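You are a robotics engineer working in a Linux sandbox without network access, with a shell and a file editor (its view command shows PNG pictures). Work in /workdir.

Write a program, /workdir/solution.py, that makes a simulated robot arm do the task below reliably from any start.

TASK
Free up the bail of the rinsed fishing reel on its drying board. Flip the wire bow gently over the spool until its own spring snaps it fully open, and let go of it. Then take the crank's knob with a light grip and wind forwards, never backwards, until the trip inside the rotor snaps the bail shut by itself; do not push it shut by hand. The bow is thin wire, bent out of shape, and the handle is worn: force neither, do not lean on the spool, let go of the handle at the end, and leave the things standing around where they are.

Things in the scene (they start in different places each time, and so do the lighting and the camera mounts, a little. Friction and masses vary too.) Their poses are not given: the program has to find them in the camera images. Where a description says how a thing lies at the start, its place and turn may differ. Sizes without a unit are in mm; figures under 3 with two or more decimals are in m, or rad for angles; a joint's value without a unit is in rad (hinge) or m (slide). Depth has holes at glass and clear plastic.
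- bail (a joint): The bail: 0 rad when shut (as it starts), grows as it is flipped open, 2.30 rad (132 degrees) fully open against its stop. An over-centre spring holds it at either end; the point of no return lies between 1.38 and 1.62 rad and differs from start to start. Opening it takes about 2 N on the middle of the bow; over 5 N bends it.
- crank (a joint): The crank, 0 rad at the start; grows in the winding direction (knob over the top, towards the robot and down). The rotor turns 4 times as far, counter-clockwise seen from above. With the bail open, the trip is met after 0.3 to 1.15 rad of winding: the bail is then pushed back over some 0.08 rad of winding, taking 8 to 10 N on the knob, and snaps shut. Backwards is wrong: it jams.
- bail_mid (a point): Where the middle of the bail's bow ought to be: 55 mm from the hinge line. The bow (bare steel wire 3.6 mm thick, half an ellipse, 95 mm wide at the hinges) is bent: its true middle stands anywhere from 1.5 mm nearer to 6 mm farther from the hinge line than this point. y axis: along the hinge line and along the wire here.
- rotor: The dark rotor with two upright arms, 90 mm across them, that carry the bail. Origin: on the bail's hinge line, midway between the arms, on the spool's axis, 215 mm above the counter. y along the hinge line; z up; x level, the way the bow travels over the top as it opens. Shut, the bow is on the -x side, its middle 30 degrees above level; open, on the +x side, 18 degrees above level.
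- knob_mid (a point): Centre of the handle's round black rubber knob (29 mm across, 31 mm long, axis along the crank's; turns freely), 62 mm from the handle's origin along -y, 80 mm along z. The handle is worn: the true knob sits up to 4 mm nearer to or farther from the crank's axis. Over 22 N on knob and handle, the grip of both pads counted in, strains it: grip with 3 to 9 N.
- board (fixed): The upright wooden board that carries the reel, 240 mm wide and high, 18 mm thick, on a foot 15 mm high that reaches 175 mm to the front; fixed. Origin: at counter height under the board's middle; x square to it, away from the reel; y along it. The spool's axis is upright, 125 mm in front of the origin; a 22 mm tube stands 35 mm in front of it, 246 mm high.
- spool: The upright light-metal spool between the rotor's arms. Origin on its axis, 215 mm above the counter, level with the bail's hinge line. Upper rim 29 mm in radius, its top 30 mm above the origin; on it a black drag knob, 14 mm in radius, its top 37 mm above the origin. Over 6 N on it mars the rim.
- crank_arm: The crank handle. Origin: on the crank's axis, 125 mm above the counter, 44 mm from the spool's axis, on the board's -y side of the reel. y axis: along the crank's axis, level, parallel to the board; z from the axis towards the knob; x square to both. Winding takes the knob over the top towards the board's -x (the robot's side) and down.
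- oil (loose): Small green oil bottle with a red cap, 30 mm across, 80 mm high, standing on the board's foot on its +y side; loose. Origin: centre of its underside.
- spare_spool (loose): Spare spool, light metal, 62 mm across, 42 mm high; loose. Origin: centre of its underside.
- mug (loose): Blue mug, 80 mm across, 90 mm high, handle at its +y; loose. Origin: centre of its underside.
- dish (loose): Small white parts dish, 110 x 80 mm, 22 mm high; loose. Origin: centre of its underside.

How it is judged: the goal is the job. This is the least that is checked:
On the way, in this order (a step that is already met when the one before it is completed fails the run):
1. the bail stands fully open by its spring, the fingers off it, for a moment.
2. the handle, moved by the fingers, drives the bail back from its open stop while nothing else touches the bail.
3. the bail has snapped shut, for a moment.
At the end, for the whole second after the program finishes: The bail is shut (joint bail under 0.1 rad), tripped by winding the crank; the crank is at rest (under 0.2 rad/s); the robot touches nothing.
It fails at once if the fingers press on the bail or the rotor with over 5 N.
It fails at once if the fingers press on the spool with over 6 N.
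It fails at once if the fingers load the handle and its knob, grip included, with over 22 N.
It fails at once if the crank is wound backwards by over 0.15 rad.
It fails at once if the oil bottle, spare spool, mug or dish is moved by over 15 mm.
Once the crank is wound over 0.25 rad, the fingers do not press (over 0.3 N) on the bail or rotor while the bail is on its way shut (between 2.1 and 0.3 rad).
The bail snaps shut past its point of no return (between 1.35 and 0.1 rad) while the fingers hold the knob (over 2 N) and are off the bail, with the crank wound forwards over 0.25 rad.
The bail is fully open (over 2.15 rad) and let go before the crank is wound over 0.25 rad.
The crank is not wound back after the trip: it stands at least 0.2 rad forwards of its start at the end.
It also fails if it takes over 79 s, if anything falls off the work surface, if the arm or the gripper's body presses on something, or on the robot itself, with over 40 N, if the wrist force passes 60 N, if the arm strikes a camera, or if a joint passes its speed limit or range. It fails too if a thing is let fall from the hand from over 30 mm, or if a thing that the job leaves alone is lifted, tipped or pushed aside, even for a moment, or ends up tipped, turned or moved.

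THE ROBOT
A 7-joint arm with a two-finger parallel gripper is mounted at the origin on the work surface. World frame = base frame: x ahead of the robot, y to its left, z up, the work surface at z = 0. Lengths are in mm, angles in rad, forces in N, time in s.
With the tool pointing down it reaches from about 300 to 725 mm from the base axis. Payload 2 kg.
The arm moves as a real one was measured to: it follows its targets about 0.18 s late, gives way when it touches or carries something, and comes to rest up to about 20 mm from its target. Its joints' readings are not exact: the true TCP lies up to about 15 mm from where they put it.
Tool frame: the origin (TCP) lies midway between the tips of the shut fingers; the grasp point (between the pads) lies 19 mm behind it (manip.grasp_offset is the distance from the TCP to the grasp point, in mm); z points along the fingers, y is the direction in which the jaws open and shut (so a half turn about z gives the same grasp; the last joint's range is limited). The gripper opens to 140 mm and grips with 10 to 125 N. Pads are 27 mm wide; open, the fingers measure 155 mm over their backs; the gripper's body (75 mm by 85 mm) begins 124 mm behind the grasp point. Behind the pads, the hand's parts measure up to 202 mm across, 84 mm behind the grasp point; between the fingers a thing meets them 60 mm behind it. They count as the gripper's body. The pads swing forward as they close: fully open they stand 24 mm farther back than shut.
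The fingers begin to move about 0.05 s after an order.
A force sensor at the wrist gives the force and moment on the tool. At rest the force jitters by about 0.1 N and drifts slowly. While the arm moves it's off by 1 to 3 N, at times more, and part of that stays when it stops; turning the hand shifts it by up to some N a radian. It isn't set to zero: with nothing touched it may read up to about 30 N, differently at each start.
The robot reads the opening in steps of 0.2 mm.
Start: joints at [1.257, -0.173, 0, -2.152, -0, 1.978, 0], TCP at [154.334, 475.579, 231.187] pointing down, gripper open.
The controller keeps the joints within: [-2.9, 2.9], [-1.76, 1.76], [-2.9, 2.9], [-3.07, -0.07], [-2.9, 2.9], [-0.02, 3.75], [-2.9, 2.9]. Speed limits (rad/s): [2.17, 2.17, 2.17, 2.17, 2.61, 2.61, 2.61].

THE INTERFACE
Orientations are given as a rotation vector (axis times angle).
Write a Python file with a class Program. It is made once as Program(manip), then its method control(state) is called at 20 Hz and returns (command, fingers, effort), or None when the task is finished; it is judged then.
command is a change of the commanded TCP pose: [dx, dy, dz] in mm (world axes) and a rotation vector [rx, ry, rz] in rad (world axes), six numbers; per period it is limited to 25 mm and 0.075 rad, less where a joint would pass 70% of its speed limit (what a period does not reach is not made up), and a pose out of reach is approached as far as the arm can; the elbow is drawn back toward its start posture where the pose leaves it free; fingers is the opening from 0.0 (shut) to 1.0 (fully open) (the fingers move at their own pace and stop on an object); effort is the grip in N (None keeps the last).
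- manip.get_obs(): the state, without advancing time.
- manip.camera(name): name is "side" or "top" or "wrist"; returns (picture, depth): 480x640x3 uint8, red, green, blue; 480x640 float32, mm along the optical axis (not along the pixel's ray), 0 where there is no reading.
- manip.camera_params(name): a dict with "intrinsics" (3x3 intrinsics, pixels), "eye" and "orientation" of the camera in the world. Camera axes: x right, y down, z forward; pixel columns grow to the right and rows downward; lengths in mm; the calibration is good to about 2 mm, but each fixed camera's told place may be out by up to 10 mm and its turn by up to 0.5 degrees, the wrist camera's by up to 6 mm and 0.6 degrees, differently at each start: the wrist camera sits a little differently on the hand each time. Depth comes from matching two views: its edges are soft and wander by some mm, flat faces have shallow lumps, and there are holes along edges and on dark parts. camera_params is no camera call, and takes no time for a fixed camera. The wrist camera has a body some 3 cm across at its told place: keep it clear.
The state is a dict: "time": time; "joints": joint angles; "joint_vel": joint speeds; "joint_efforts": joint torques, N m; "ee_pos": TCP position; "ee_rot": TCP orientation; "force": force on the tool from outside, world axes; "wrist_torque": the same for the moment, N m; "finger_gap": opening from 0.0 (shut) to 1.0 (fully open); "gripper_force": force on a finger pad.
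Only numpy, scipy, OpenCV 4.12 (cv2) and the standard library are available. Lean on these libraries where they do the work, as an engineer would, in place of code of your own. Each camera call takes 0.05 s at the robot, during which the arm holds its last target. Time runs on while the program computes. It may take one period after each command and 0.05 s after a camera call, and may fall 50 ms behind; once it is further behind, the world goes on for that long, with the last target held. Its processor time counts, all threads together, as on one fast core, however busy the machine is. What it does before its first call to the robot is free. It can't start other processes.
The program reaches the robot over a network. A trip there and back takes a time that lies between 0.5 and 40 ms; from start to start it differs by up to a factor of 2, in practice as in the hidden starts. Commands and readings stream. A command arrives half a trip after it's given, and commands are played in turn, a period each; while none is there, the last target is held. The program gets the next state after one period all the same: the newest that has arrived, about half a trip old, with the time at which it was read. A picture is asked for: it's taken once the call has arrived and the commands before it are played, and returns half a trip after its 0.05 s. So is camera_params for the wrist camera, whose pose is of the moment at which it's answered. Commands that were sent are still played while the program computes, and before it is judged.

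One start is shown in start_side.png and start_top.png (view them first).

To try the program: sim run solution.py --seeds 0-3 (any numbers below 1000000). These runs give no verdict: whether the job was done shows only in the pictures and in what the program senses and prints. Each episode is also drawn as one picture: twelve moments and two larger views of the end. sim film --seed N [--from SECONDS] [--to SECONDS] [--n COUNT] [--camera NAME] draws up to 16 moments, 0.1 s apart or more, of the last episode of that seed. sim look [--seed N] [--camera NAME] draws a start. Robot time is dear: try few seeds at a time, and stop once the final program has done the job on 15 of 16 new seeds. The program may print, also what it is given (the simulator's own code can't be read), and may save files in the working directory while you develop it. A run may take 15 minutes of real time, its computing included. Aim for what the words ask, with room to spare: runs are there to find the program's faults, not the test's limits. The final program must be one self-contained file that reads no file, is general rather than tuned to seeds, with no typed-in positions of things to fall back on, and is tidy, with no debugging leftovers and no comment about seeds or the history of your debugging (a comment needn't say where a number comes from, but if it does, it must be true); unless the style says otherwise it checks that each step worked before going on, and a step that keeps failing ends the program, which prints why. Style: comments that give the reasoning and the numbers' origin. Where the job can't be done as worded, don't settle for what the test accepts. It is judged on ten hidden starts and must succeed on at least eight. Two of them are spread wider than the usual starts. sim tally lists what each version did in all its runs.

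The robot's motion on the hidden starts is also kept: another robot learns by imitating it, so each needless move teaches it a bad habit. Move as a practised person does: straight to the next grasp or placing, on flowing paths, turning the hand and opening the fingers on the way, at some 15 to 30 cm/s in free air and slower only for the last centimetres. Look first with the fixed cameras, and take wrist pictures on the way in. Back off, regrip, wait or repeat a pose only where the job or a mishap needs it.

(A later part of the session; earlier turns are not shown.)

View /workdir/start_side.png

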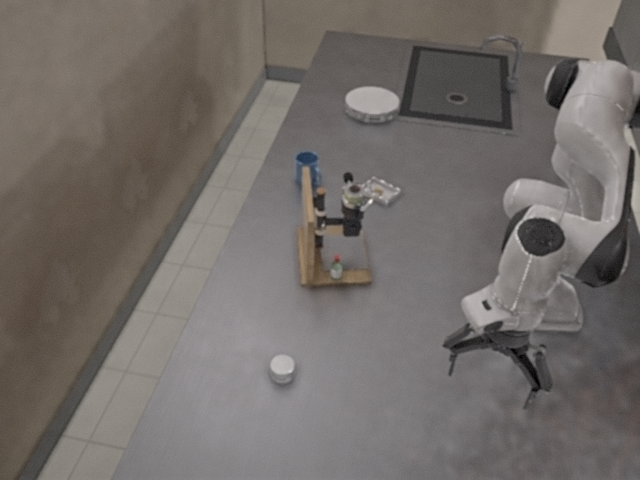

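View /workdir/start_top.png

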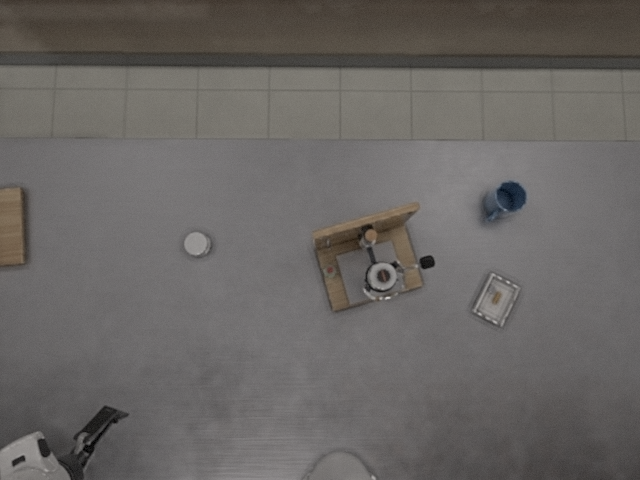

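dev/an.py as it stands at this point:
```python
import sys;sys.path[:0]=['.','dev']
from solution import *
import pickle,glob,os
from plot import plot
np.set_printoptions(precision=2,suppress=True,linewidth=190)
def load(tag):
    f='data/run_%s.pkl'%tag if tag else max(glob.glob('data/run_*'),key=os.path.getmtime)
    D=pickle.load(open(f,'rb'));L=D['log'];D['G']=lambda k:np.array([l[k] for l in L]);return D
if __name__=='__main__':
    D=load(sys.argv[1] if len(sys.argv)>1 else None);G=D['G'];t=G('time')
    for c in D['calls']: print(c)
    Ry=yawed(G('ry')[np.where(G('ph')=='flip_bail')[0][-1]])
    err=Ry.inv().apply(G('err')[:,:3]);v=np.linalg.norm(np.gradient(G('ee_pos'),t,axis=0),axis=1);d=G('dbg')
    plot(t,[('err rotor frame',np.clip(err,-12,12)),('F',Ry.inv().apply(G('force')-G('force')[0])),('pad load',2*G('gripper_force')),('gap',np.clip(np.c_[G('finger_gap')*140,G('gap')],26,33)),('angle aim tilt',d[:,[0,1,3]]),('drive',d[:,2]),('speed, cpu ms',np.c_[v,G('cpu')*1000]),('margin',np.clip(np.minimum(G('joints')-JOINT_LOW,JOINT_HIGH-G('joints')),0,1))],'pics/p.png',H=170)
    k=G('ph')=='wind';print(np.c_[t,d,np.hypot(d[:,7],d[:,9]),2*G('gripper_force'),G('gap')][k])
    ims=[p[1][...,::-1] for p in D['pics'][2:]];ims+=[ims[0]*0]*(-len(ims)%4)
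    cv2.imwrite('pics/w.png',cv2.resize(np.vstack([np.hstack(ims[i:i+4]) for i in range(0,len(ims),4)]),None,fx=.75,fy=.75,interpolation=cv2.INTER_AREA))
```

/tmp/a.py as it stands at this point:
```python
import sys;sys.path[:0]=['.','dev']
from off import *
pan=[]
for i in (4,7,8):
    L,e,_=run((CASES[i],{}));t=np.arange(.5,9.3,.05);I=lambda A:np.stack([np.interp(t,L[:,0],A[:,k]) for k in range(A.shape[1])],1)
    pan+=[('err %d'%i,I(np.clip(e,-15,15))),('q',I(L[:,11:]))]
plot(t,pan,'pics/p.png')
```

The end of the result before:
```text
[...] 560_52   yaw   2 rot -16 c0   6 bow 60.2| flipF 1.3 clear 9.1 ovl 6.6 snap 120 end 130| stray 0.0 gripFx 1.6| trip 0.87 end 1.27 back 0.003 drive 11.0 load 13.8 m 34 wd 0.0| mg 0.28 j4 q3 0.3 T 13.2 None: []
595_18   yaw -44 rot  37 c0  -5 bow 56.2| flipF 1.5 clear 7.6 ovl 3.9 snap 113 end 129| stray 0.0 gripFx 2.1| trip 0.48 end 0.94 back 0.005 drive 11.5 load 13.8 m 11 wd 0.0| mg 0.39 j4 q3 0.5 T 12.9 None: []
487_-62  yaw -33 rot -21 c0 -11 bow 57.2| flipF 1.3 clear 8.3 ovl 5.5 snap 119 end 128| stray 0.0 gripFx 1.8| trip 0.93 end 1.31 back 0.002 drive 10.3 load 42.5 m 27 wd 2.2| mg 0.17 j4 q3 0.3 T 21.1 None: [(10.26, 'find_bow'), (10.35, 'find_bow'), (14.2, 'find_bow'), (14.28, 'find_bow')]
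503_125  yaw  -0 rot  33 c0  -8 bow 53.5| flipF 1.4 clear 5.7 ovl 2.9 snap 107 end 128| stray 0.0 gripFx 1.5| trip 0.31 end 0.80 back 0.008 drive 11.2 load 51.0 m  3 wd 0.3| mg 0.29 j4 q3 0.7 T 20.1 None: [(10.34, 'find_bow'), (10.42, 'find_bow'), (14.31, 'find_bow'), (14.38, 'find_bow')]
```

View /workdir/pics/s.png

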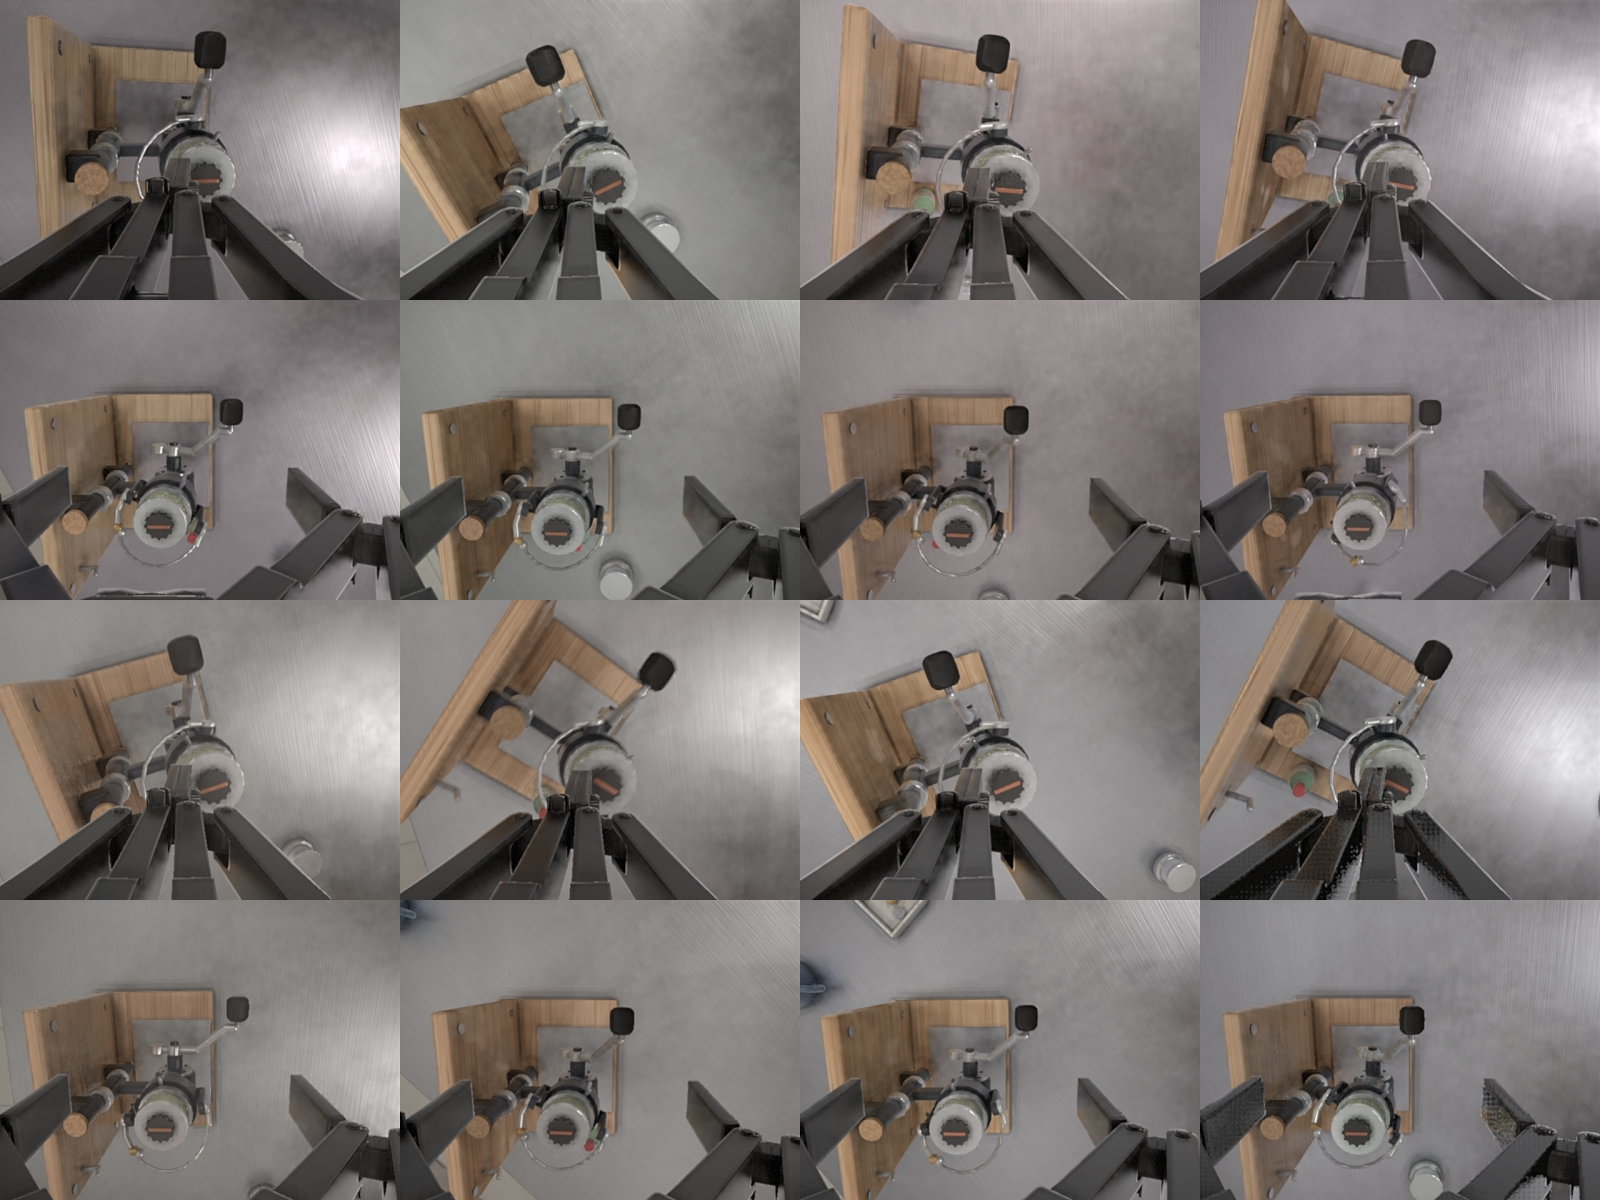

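```bash
cd /workdir; cat > /tmp/a.py <<'E'
import sys;sys.path[:0]=['.','dev']
from an import *
for tag in('503_125','487_-62','489_63'):
    D=load(tag);G=D['G'];t=G('time');ph=G('ph');B=yawed(G('by')[0]);L=2*G('gripper_force')
    i0=np.where(ph=='grip_knob')[0];starts=[i for i in i0 if ph[i-1]!='grip_knob']
    for i in starts:
        print(tag)
        for k in range(i-3,i+15): print('  %.2f %-10s cmd %.2f gap %.2f load %.1f'%(t[k],ph[k],G('gap')[k],G('finger_gap')[k]*140,L[k]),B.inv().apply(G('force')[k]-G('force')[i-3]),B.inv().apply(G('err')[k,:3]))
E
python3 /tmp/a.py | cut -c1-110 | awk 'NR<=60 || (NR>=115 && NR<=135)'
```

```text
503_125
  8.21 reach_knob cmd 38.00 gap 37.98 load 0.0 [0. 0. 0.] [ 0.84  0.05 -0.29]
  8.26 reach_knob cmd 38.00 gap 37.98 load 0.0 [ 0.32  0.43 -0.29] [ 0.63  0.04 -0.47]
  8.31 reach_knob cmd 38.00 gap 37.98 load 0.0 [0.37 0.46 0.15] [ 0.45  0.13 -0.64]
  8.36 grip_knob  cmd 35.00 gap 37.98 load 0.0 [ 0.46  0.62 -0.03] [ 0.33  0.28 -0.75]
  8.41 grip_knob  cmd 32.50 gap 37.98 load 0.0 [ 0.5   0.37 -0.09] [ 0.3   0.43 -0.48]
  8.46 grip_knob  cmd 30.80 gap 36.11 load 0.0 [-0.06  0.57 -0.81] [ 0.47  0.57 -0.  ]
  8.51 grip_knob  cmd 29.60 gap 33.48 load 0.6 [0.58 0.58 0.46] [ 0.47  0.63 -0.02]
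  8.56 grip_knob  cmd 28.70 gap 31.46 load 2.7 [ 2.68  0.26 -0.02] [ 0.39  0.7  -0.07]
  8.61 grip_knob  cmd 28.10 gap 30.07 load 1.8 [2.5  0.48 0.18] [ 0.04  0.79 -0.22]
  8.66 grip_knob  cmd 27.70 gap 28.98 load 1.7 [2.32 1.21 0.31] [-0.    0.67 -0.27]
  8.71 grip_knob  cmd 27.70 gap 28.36 load 2.9 [ 1.89  1.5  -0.44] [ 0.01 -0.26 -0.3 ]
  8.76 wind       cmd 27.69 gap 27.90 load 9.8 [1.15 2.58 1.48] [ 0.05 -1.21 -0.33]
  8.81 let_go     cmd 56.00 gap 28.05 load 46.5 [ 2.76 12.73  6.28] [-0.01 -1.63 -0.04]
  8.86 let_go     cmd 56.00 gap 28.05 load 51.0 [ 6.17 22.43 -1.19] [  0.42 -19.7   -0.65]
  8.91 withdraw   cmd 56.00 gap 30.07 load 0.0 [1.5  4.55 1.5 ] [  0.04 -27.96  -1.37]
  8.96 withdraw   cmd 56.00 gap 41.70 load 0.0 [ 1.26  2.5  -0.04] [  0.11 -26.27  -1.22]
  9.01 withdraw   cmd 56.00 gap 53.78 load 0.0 [0.37 4.17 0.04] [ -0.35 -20.33  -0.73]
  9.06 withdraw   cmd 56.00 gap 55.95 load 0.0 [1.15 1.91 0.5 ] [ -1.08 -10.12   0.5 ]
503_125
  12.12 reach_knob cmd 38.00 gap 38.13 load 0.0 [0. 0. 0.] [0.89 0.39 0.05]
  12.18 reach_knob cmd 38.00 gap 37.98 load 0.0 [ 0.18 -0.02  0.12] [1.04 0.44 0.26]
  12.22 reach_knob cmd 38.00 gap 37.98 load 0.0 [ 0.68  0.08 -0.16] [1.08 0.45 0.25]
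  12.28 grip_knob  cmd 35.00 gap 37.98 load 0.0 [ 0.59 -0.19  0.34] [1.   0.44 0.06]
  12.32 grip_knob  cmd 32.50 gap 37.98 load 0.0 [0.49 0.16 0.26] [ 0.85  0.42 -0.19]
  12.38 grip_knob  cmd 30.80 gap 36.11 load 0.0 [ 0.71 -0.27  0.45] [ 0.68  0.39 -0.13]
  12.43 grip_knob  cmd 29.60 gap 33.48 load 1.5 [ 1.63 -0.51 -0.56] [0.68 0.37 0.1 ]
  12.47 grip_knob  cmd 28.70 gap 31.46 load 2.4 [ 3.45 -0.51  0.53] [ 0.26  0.43 -0.15]
  12.53 grip_knob  cmd 28.10 gap 30.07 load 1.9 [ 3.04 -0.27  0.42] [-0.08  0.55 -0.33]
  12.57 grip_knob  cmd 27.70 gap 28.98 load 1.6 [2.95 0.22 0.44] [-0.14  0.6  -0.36]
  12.62 grip_knob  cmd 27.70 gap 28.36 load 3.4 [2.06 0.61 0.33] [-0.13  0.15 -0.38]
  12.68 wind       cmd 27.68 gap 27.90 load 9.2 [ 0.63  0.19 -0.94] [-0.11 -0.3  -0.38]
  12.72 wind       cmd 27.73 gap 27.90 load 18.9 [-5.36  3.51  6.18] [0. 0. 0.]
  12.78 let_go     cmd 56.00 gap 27.90 load 44.3 [-4.88 15.21  1.5 ] [-0.04 -7.13 -0.43]
  12.82 let_go     cmd 56.00 gap 27.74 load 10.0 [ 1.85 11.37  1.44] [ -1.07 -23.68  -1.19]
  12.88 withdraw   cmd 56.00 gap 30.07 load 0.0 [1.74 3.75 0.4 ] [ -0.93 -27.06  -1.35]
  12.93 withdraw   cmd 56.00 gap 41.70 load 0.0 [ 0.02  3.   -0.31] [ -0.49 -23.64  -1.11]
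  12.97 withdraw   cmd 56.00 gap 53.78 load 0.0 [ 1.01  3.05 -0.25] [ -1.02 -15.59  -0.55]
503_125
  16.09 reach_knob cmd 38.00 gap 38.13 load 0.0 [0. 0. 0.] [0.96 0.13 0.03]
  16.14 reach_knob cmd 38.00 gap 37.98 load 0.0 [0.12 0.18 0.02] [1.15 0.16 0.3 ]
  16.19 reach_knob cmd 38.00 gap 37.98 load 0.0 [ 0.52  0.13 -0.06] [1.21 0.19 0.31]
  16.24 grip_knob  cmd 35.00 gap 37.98 load 0.0 [ 0.28 -0.2   0.47] [1.12 0.2  0.09]
  16.29 grip_knob  cmd 32.50 gap 37.98 load 0.0 [0.19 0.03 0.33] [ 0.92  0.21 -0.2 ]
  16.34 grip_knob  cmd 30.80 gap 36.11 load 0.0 [0.38 0.06 0.34] [ 0.72  0.21 -0.17]
  16.39 grip_knob  cmd 29.60 gap 33.48 load 1.8 [ 1.6  -0.05 -0.24] [ 0.69  0.22 -0.04]
  16.44 grip_knob  cmd 28.70 gap 31.46 load 2.4 [ 2.88 -0.06  0.59] [ 0.19  0.27 -0.3 ]
  16.49 grip_knob  cmd 28.10 gap 30.07 load 1.9 [2.61 0.4  0.57] [-0.07  0.36 -0.41]
  16.54 grip_knob  cmd 27.70 gap 28.98 load 1.8 [2.51 0.34 0.56] [-0.09  0.4  -0.42]
  16.59 grip_knob  cmd 27.70 gap 28.36 load 4.6 [2.04 0.26 1.18] [-0.1   0.39 -0.43]
  16.64 wind       cmd 27.69 gap 28.05 load 10.4 [1.58 0.11 1.03] [-0.1   0.39 -0.43]
  16.69 wind       cmd 27.70 gap 27.90 load 11.4 [1.75 0.19 1.12] [0. 0. 0.]
  16.74 wind       cmd 27.70 gap 27.90 load 11.5 [1.79 0.11 0.98] [0. 0. 0.]
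  16.79 wind       cmd 27.71 gap 27.90 load 11.5 [1.74 0.02 1.13] [0. 0. 0.]
  16.84 wind       cmd 27.71 gap 27.90 load 11.4 [ 2.11  0.58 -0.1 ] [0. 0. 0.]
  16.89 wind       cmd 27.72 gap 27.90 load 11.5 [ 3.01  0.51 -0.17] [0. 0. 0.]
  16.94 wind       cmd 27.72 gap 27.90 load 11.5 [3.03 0.18 0.  ] [0. 0. 0.]
487_-62
  8.12 reach_knob cmd 38.00 gap 38.13 load 0.0 [0. 0. 0.] [0.34 0.95 0.09]
  8.18 reach_knob cmd 38.00 gap 37.98 load 0.0 [ 0.18 -0.02 -0.08] [0.34 0.56 0.12]
489_63
  8.03 reach_knob cmd 38.00 gap 37.98 load 0.0 [0. 0. 0.] [0.42 0.5  0.02]
  8.08 reach_knob cmd 38.00 gap 37.98 load 0.0 [-0.09 -0.44 -0.33] [ 0.35  0.36 -0.02]
  8.13 reach_knob cmd 38.00 gap 37.98 load 0.0 [-0.02 -0.38 -0.39] [ 0.25  0.28 -0.17]
  8.18 grip_knob  cmd 35.00 gap 37.98 load 0.0 [ 0.08 -0.47 -0.28] [ 0.15  0.29 -0.33]
  8.23 grip_knob  cmd 32.50 gap 37.98 load 0.0 [ 0.21 -0.13 -0.08] [ 0.1   0.38 -0.22]
  8.28 grip_knob  cmd 30.80 gap 35.65 load 0.0 [-0.39 -0.18 -0.57] [0.21 0.58 0.03]
  8.33 grip_knob  cmd 29.60 gap 33.02 load 0.6 [0.4  0.06 0.26] [ 0.18  0.77 -0.04]
  8.38 grip_knob  cmd 28.70 gap 31.15 load 2.3 [ 2.15 -0.24 -0.23] [ 0.08  0.91 -0.14]
  8.43 grip_knob  cmd 28.10 gap 29.91 load 2.2 [ 2.05 -0.21 -0.12] [-0.13  0.86 -0.31]
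  8.48 grip_knob  cmd 27.70 gap 28.83 load 2.2 [ 1.87 -0.38 -0.07] [-0.18  0.82 -0.38]
  8.53 grip_knob  cmd 27.70 gap 28.36 load 5.3 [ 1.16 -0.37  0.29] [-0.2   0.65 -0.45]
  8.58 wind       cmd 27.70 gap 27.90 load 10.9 [ 1.12 -0.46  0.37] [-0.21  0.65 -0.51]
  8.63 wind       cmd 27.70 gap 27.90 load 11.4 [ 1.16 -0.45  0.05] [0. 0. 0.]
  8.68 wind       cmd 27.71 gap 27.90 load 11.4 [ 1.23 -0.28 -0.12] [0. 0. 0.]
  8.73 wind       cmd 27.71 gap 27.90 load 11.5 [ 1.47 -0.27 -0.27] [0. 0. 0.]
  8.78 wind       cmd 27.72 gap 27.90 load 11.5 [ 1.51 -0.66  0.68] [0. 0. 0.]
  8.83 wind       cmd 27.72 gap 27.90 load 11.5 [ 2.21 -0.35 -0.5 ] [0. 0. 0.]
  8.88 wind       cmd 27.73 gap 27.90 load 11.5 [ 2.83 -0.8   0.37] [0. 0. 0.]
```

```bash
cd /workdir; cat > /tmp/a.py <<'E'
import sys;sys.path[:0]=['.','dev']
from an import *
for f in sorted(glob.glob('data/run_*'),key=os.path.getmtime):
    tag=f[9:-4]
    D=load(tag);G=D['G'];t=G('time');ph=G('ph');B=yawed(G('by')[0]);L=2*G('gripper_force');Rt=Rotation.from_rotvec(G('ee_rot'))
    i0=np.where(ph=='grip_knob')[0];starts=[i for i in i0 if ph[i-1]!='grip_knob']
    for n,i in enumerate(starts):
        kn=[c[2] for c in D['calls'] if c[1]=='find_knob' and c[0]<t[i]][-1]
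        print(tag,n,'knob in tool',Rt[i+5].inv().apply(kn-G('ee_pos')[i+5]),'hand rot in board',np.degrees((B.inv()*Rt[i+5]*hand(0,0).inv()).as_rotvec()),'maxload %.1f'%L[i:i+14].max())
        if L[i:i+14].max()>15 and n==0:
          for k in range(i+3,i+14): print('     %.2f %-10s gap %.2f load %.1f'%(t[k],ph[k],G('finger_gap')[k]*140,L[k]),B.inv().apply(G('force')[k]-G('force')[i-3]),B.inv().apply(G('wrist_torque')[k]-G('wrist_torque')[i-3]),'cmd',B.inv().apply(G('cp')[k]-G('cp')[i]),'pos',B.inv().apply(G('ee_pos')[k]-G('ee_pos')[i]))
E
python3 /tmp/a.py; sim film --seed 8 --from 8.4 --to 9.2 --n 9 --camera wrist
```

```text
556_147 0 knob in tool [ -1.68   3.31 -21.86] hand rot in board [ 0.59  0.28 -0.26] maxload 10.7
559_97 0 knob in tool [  0.14   2.64 -22.89] hand rot in board [ 0.18 -2.95  0.01] maxload 10.9
582_71 0 knob in tool [  0.7    2.66 -22.84] hand rot in board [0.22 0.48 0.18] maxload 11.3
582_71 1 knob in tool [ -0.55   2.64 -23.14] hand rot in board [ 0.36 -7.74 -0.11] maxload 10.8
544_-38 0 knob in tool [  0.64   2.82 -22.57] hand rot in board [0.25 0.48 0.35] maxload 10.7
553_98 0 knob in tool [  0.69   2.78 -22.83] hand rot in board [-0.18 -2.17 -0.07] maxload 11.0
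539_127 0 knob in tool [  1.06   2.62 -23.27] hand rot in board [-0.13  0.35  0.25] maxload 11.7
512_34 0 knob in tool [  0.98   2.7  -22.71] hand rot in board [ 0.08  0.47 -0.36] maxload 10.8
489_63 0 knob in tool [  0.9    2.63 -22.69] hand rot in board [-0.06  0.54 -0.24] maxload 11.5
560_52 0 knob in tool [  0.27   2.88 -22.75] hand rot in board [ 0.33 -1.65  0.14] maxload 10.8
595_18 0 knob in tool [  0.97   3.1  -22.76] hand rot in board [-0.04  0.02 -0.61] maxload 11.4
487_-62 0 knob in tool [  0.48   2.65 -23.16] hand rot in board [-0.37  0.47 -0.66] maxload 42.5
     8.43 grip_knob  gap 33.48 load 0.2 [ 0.62 -0.14 -0.08] [ 0.03 -0.06  0.01] cmd [-1.01  0.38 -1.79] pos [-0.04 -0.28 -1.58]
     8.47 grip_knob  gap 31.46 load 2.1 [ 2.76  0.28 -0.21] [ 0.14 -0.75  0.01] cmd [-1.23  0.54 -2.07] pos [ 0.1  -0.58 -1.46]
     8.53 grip_knob  gap 30.07 load 2.1 [ 2.76  0.26 -0.23] [ 0.24 -0.74  0.01] cmd [-1.54  0.42 -2.13] pos [ 0.4  -0.71 -1.31]
     8.57 grip_knob  gap 28.98 load 1.5 [2.49 0.73 0.22] [ 0.35 -0.62  0.03] cmd [-1.45  0.06 -2.13] pos [ 0.54 -0.56 -1.18]
     8.62 grip_knob  gap 28.36 load 2.9 [ 1.81  0.7  -0.02] [ 0.43 -0.57 -0.01] cmd [-1.16 -0.84 -2.09] pos [ 0.44  0.1  -1.1 ]
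     8.68 wind       gap 27.90 load 10.0 [1.47 1.63 1.3 ] [ 0.85 -0.02  0.02] cmd [-9.13 -2.19 -0.02] pos [ 0.27  0.96 -1.03]
     8.72 let_go     gap 27.90 load 40.2 [-1.67  4.37 -1.8 ] [ 2.2   0.13 -0.04] cmd [-0.44 -1.5  -2.47] pos [-0.97  3.9  -1.19]
     8.78 let_go     gap 27.90 load 42.5 [ 0.75 14.58  7.29] [7.31 0.98 0.27] cmd [ -1.93 -25.9   -4.11] pos [ 0.35 17.47  0.24]
     8.82 withdraw   gap 30.07 load 0.0 [-0.02  5.73  1.38] [0.97 0.19 0.14] cmd [ -4.73 -26.42   4.91] pos [-0.19 26.23  1.93]
     8.88 withdraw   gap 41.70 load 0.0 [-1.25  2.23  0.08] [0.24 0.21 0.02] cmd [ -5.4  -18.12  12.65] pos [-0.35 25.12  1.79]
     8.93 withdraw   gap 53.78 load 0.0 [-0.75  4.03 -0.08] [ 0.47  0.09 -0.01] cmd [ -7.   -14.22  22.64] pos [ 0.62 19.63  1.24]
487_-62 1 knob in tool [  0.75   2.69 -22.92] hand rot in board [-0.47  0.41 -0.55] maxload 29.5
487_-62 2 knob in tool [  0.51   2.88 -22.93] hand rot in board [-0.38  0.45 -0.43] maxload 10.9
503_125 0 knob in tool [  0.72   2.82 -22.8 ] hand rot in board [-0.27  0.45 -0.39] maxload 51.0
     8.51 grip_knob  gap 33.48 load 0.6 [0.58 0.58 0.46] [-0.02 -0.17 -0.01] cmd [ 0.02  0.13 -0.25] pos [-0.18 -0.35 -1.35]
     8.56 grip_knob  gap 31.46 load 2.7 [ 2.68  0.26 -0.02] [-0.13 -0.89 -0.01] cmd [-0.05  0.23 -0.32] pos [-0.11 -0.42 -1.3 ]
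     8.61 grip_knob  gap 30.07 load 1.8 [2.5  0.48 0.18] [-0.02 -0.7  -0.01] cmd [-0.49  0.35 -0.52] pos [ 0.24 -0.5  -1.14]
     8.66 grip_knob  gap 28.98 load 1.7 [2.32 1.21 0.31] [ 0.25 -0.66  0.01] cmd [-0.15  0.12 -0.43] pos [ 0.28 -0.38 -1.1 ]
     8.71 grip_knob  gap 28.36 load 2.9 [ 1.89  1.5  -0.44] [ 0.35 -0.54 -0.02] cmd [-0.08 -1.23 -0.45] pos [ 0.27  0.55 -1.07]
     8.76 wind       gap 27.90 load 9.8 [1.15 2.58 1.48] [0.46 0.05 0.02] cmd [-7.74 -1.97  1.25] pos [ 0.23  1.49 -1.04]
     8.81 let_go     gap 28.05 load 46.5 [ 2.76 12.73  6.28] [3.97 0.42 0.07] cmd [ 0.66 -1.63 -0.85] pos [-0.08  4.49 -1.24]
     8.86 let_go     gap 28.05 load 51.0 [ 6.17 22.43 -1.19] [ 6.82 -1.04 -0.64] cmd [  0.33 -26.12  -1.27] pos [-0.31 19.98 -0.69]
     8.91 withdraw   gap 30.07 load 0.0 [1.5  4.55 1.5 ] [ 0.29 -0.02  0.15] cmd [ -4.24 -26.49   8.16] pos [-0.18 28.25  0.06]
     8.96 withdraw   gap 41.70 load 0.0 [ 1.26  2.5  -0.04] [ 0.2  -0.03  0.01] cmd [ -4.45 -17.87  14.95] pos [-0.26 26.55 -0.09]
     9.01 withdraw   gap 53.78 load 0.0 [0.37 4.17 0.04] [ 0.42  0.03 -0.03] cmd [ -5.25 -13.84  24.51] pos [ 0.2  20.62 -0.25]
503_125 1 knob in tool [  0.5    2.71 -22.71] hand rot in board [-0.22  0.41  0.04] maxload 44.3
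503_125 2 knob in tool [  0.5    2.7  -22.64] hand rot in board [ 0.25  0.43 -0.14] maxload 11.5
picture: /workdir/pics/part_1_8.png
```

View /workdir/pics/part_1_8.png

```bash
cd /workdir; cat > /tmp/a.py <<'E'
import sys;sys.path[:0]=['.','dev']
from an import *
for f in sorted(glob.glob('data/run_*'),key=os.path.getmtime):
    tag=f[9:-4]
    D=load(tag);G=D['G'];t=G('time');ph=G('ph');B=yawed(G('by')[0]);L=2*G('gripper_force')
    i0=np.where(ph=='grip_knob')[0];starts=[i for i in i0 if ph[i-1]!='grip_knob']
    for n,i in enumerate(starts):
        print(tag.ljust(8),n,'y',B.inv().apply(G('ee_pos')[i+2:i+12]-G('ee_pos')[i+2])[:,1],'q',G('joints')[i],'lag %.3f'%np.median(np.diff(t)[np.diff(t)>.06]))
D=load('503_125');G=D['G'];t=G('time');k=(t>8.45)&(t<9);np.set_printoptions(precision=3);print(np.c_[t,G('joint_vel')][k]);print(np.c_[t,G('joint_efforts')][k]-np.r_[0,G('joint_efforts')[k][0]])
E
python3 /tmp/a.py
```

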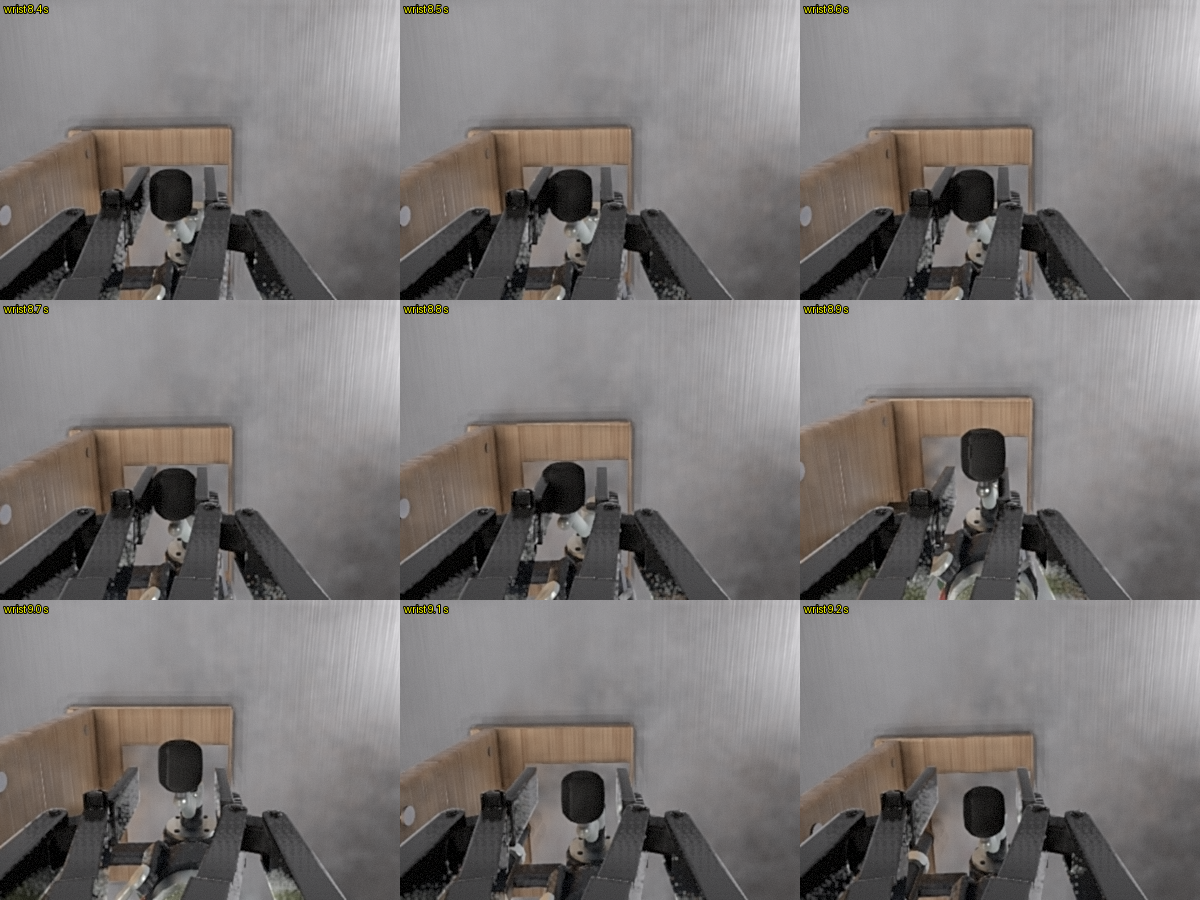

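```text
556_147  0 y [0.   0.   0.04 0.07 0.14 0.46 0.47 0.37 0.32 0.21] q [ 0.27  0.23 -0.23 -1.75  0.06  1.97 -2.  ] lag 0.133
559_97   0 y [ 0.    0.07 -0.07 -0.26 -0.3  -0.2  -0.16 -0.25 -0.27 -0.25] q [ 0.14 -0.05 -0.17 -2.13 -0.    2.13 -1.6 ] lag 0.133
582_71   0 y [ 0.   -0.07 -0.15 -0.29 -0.29 -0.15 -0.03 -0.14 -0.17 -0.02] q [-0.    0.01 -0.07 -2.04  0.01  2.05 -1.34] lag 0.133
582_71   1 y [ 0.   -0.16 -0.28 -0.37 -0.42 -0.42 -0.42 -0.42 -0.43 -0.36] q [-0.02 -0.19 -0.01 -2.33 -0.04  2.28 -1.27] lag 0.133
544_-38  0 y [ 0.   -0.07 -0.16 -0.22 -0.13  0.41  0.82  0.39  0.14  0.28] q [-0.14  0.01 -0.14 -2.05  0.01  2.05 -1.53] lag 0.133
553_98   0 y [ 0.   -0.12 -0.26 -0.43 -0.61 -0.69 -0.63 -0.56 -0.56 -0.33] q [ 0.14 -0.14 -0.13 -2.22 -0.04  2.12 -1.14] lag 0.133
539_127  0 y [ 0.   -0.14 -0.42 -0.61 -0.64 -0.48 -0.37 -0.42 -0.47 -0.34] q [ 0.19 -0.1  -0.14 -2.18 -0.01  2.07 -1.15] lag 0.142
512_34   0 y [ 0.   -0.28 -0.53 -0.62 -0.44  0.15  0.67  0.24 -0.13 -0.  ] q [ 0.08 -0.07 -0.22 -2.14 -0.01  2.07 -1.53] lag 0.133
489_63   0 y [ 0.   -0.2  -0.33 -0.29 -0.24 -0.07 -0.07 -0.05 -0.02 -0.05] q [ 0.14 -0.16 -0.24 -2.24 -0.04  2.07 -1.51] lag 0.133
560_52   0 y [ 0.   -0.16 -0.21 -0.12 -0.03 -0.06 -0.14 -0.15 -0.11 -0.2 ] q [ 0.05 -0.03 -0.17 -2.09  0.01  2.09 -1.73] lag 0.133
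595_18   0 y [ 0.    0.01 -0.07 -0.42 -0.65 -0.56 -0.49 -0.4  -0.37 -0.35] q [ 0.02 -0.01 -0.14 -2.07 -0.    2.06 -0.92] lag 0.142
487_-62  0 y [ 0.   -0.29 -0.59 -0.71 -0.56  0.1   0.96  3.9  17.46 26.22] q [-0.14 -0.21 -0.21 -2.3  -0.05  2.08 -1.31] lag 0.133
487_-62  1 y [ 0.    0.01 -0.09 -0.33 -0.41  0.13  0.83  3.37 15.61 24.23] q [-0.28 -0.22 -0.08 -2.3  -0.02  2.08 -1.33] lag 0.133
487_-62  2 y [ 0.    0.09  0.08 -0.1  -0.22 -0.    0.22 -0.13 -0.33 -0.14] q [-0.32 -0.23 -0.04 -2.31 -0.02  2.07 -1.34] lag 0.133
503_125  0 y [ 0.   -0.07 -0.14 -0.22 -0.1   0.83  1.77  4.77 20.27 28.53] q [ 0.24 -0.08 -0.19 -2.16 -0.02  2.07 -1.5 ] lag 0.133
503_125  1 y [ 0.    0.02 -0.04 -0.17 -0.21  0.23  0.69  2.43 10.41 24.07] q [ 0.11 -0.1  -0.07 -2.18 -0.01  2.06 -1.52] lag 0.133
503_125  2 y [ 0.   -0.01 -0.06 -0.15 -0.19 -0.18 -0.18 -0.21 -0.23 -0.2 ] q [ 0.07 -0.12 -0.03 -2.19  0.    2.06 -1.53] lag 0.133
[[ 8.458 -0.066  0.002  0.065 -0.004 -0.002  0.007  0.   ]
 [ 8.508 -0.066  0.003  0.064 -0.    -0.006  0.008  0.002]
 [ 8.558 -0.066  0.001  0.063  0.004  0.002  0.029  0.003]
 [ 8.608 -0.064  0.005  0.059  0.005 -0.007 -0.002  0.008]
 [ 8.658 -0.055  0.003  0.062  0.001  0.027  0.003  0.002]
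 [ 8.708 -0.043 -0.     0.07   0.     0.031  0.001 -0.005]
 [ 8.758 -0.038 -0.001  0.069  0.005  0.026 -0.046  0.051]
 [ 8.808  0.     0.005  0.102  0.024  0.286 -0.177  0.234]
 [ 8.858  0.027  0.001  0.296 -0.024  0.851  0.379 -0.507]
 [ 8.908 -0.006 -0.013  0.154 -0.007 -0.231 -0.043  0.037]
 [ 8.958 -0.048  0.004 -0.009  0.002 -0.174  0.003 -0.001]]
[[ 8.458  0.     0.     0.     0.     0.     0.     0.   ]
 [ 8.508  0.006  0.793 -0.045 -0.431 -0.    -0.36   0.018]
 [ 8.558  0.081  0.894  0.017 -0.496  0.024 -0.529  0.018]
 [ 8.608  0.08   0.826  0.021 -0.331  0.015 -0.444  0.026]
 [ 8.658 -0.04   0.935 -0.111 -0.492 -0.113 -0.469  0.002]
 [ 8.708 -0.373  0.954 -0.462 -0.528 -0.245 -0.459  0.036]
 [ 8.758 -0.6    0.923 -0.677 -0.654 -0.261 -0.457  0.056]
 [ 8.808 -1.757  0.801 -1.812 -0.365 -2.04  -0.513 -0.008]
 [ 8.858 -6.862  1.313 -8.051 -0.962 -4.946 -0.873  0.531]
 [ 8.908 -6.81  -0.553 -7.889 -1.963 -1.973 -0.707  0.742]
 [ 8.958 -4.553  1.093 -5.01  -0.645 -1.324 -0.52   0.431]]
```

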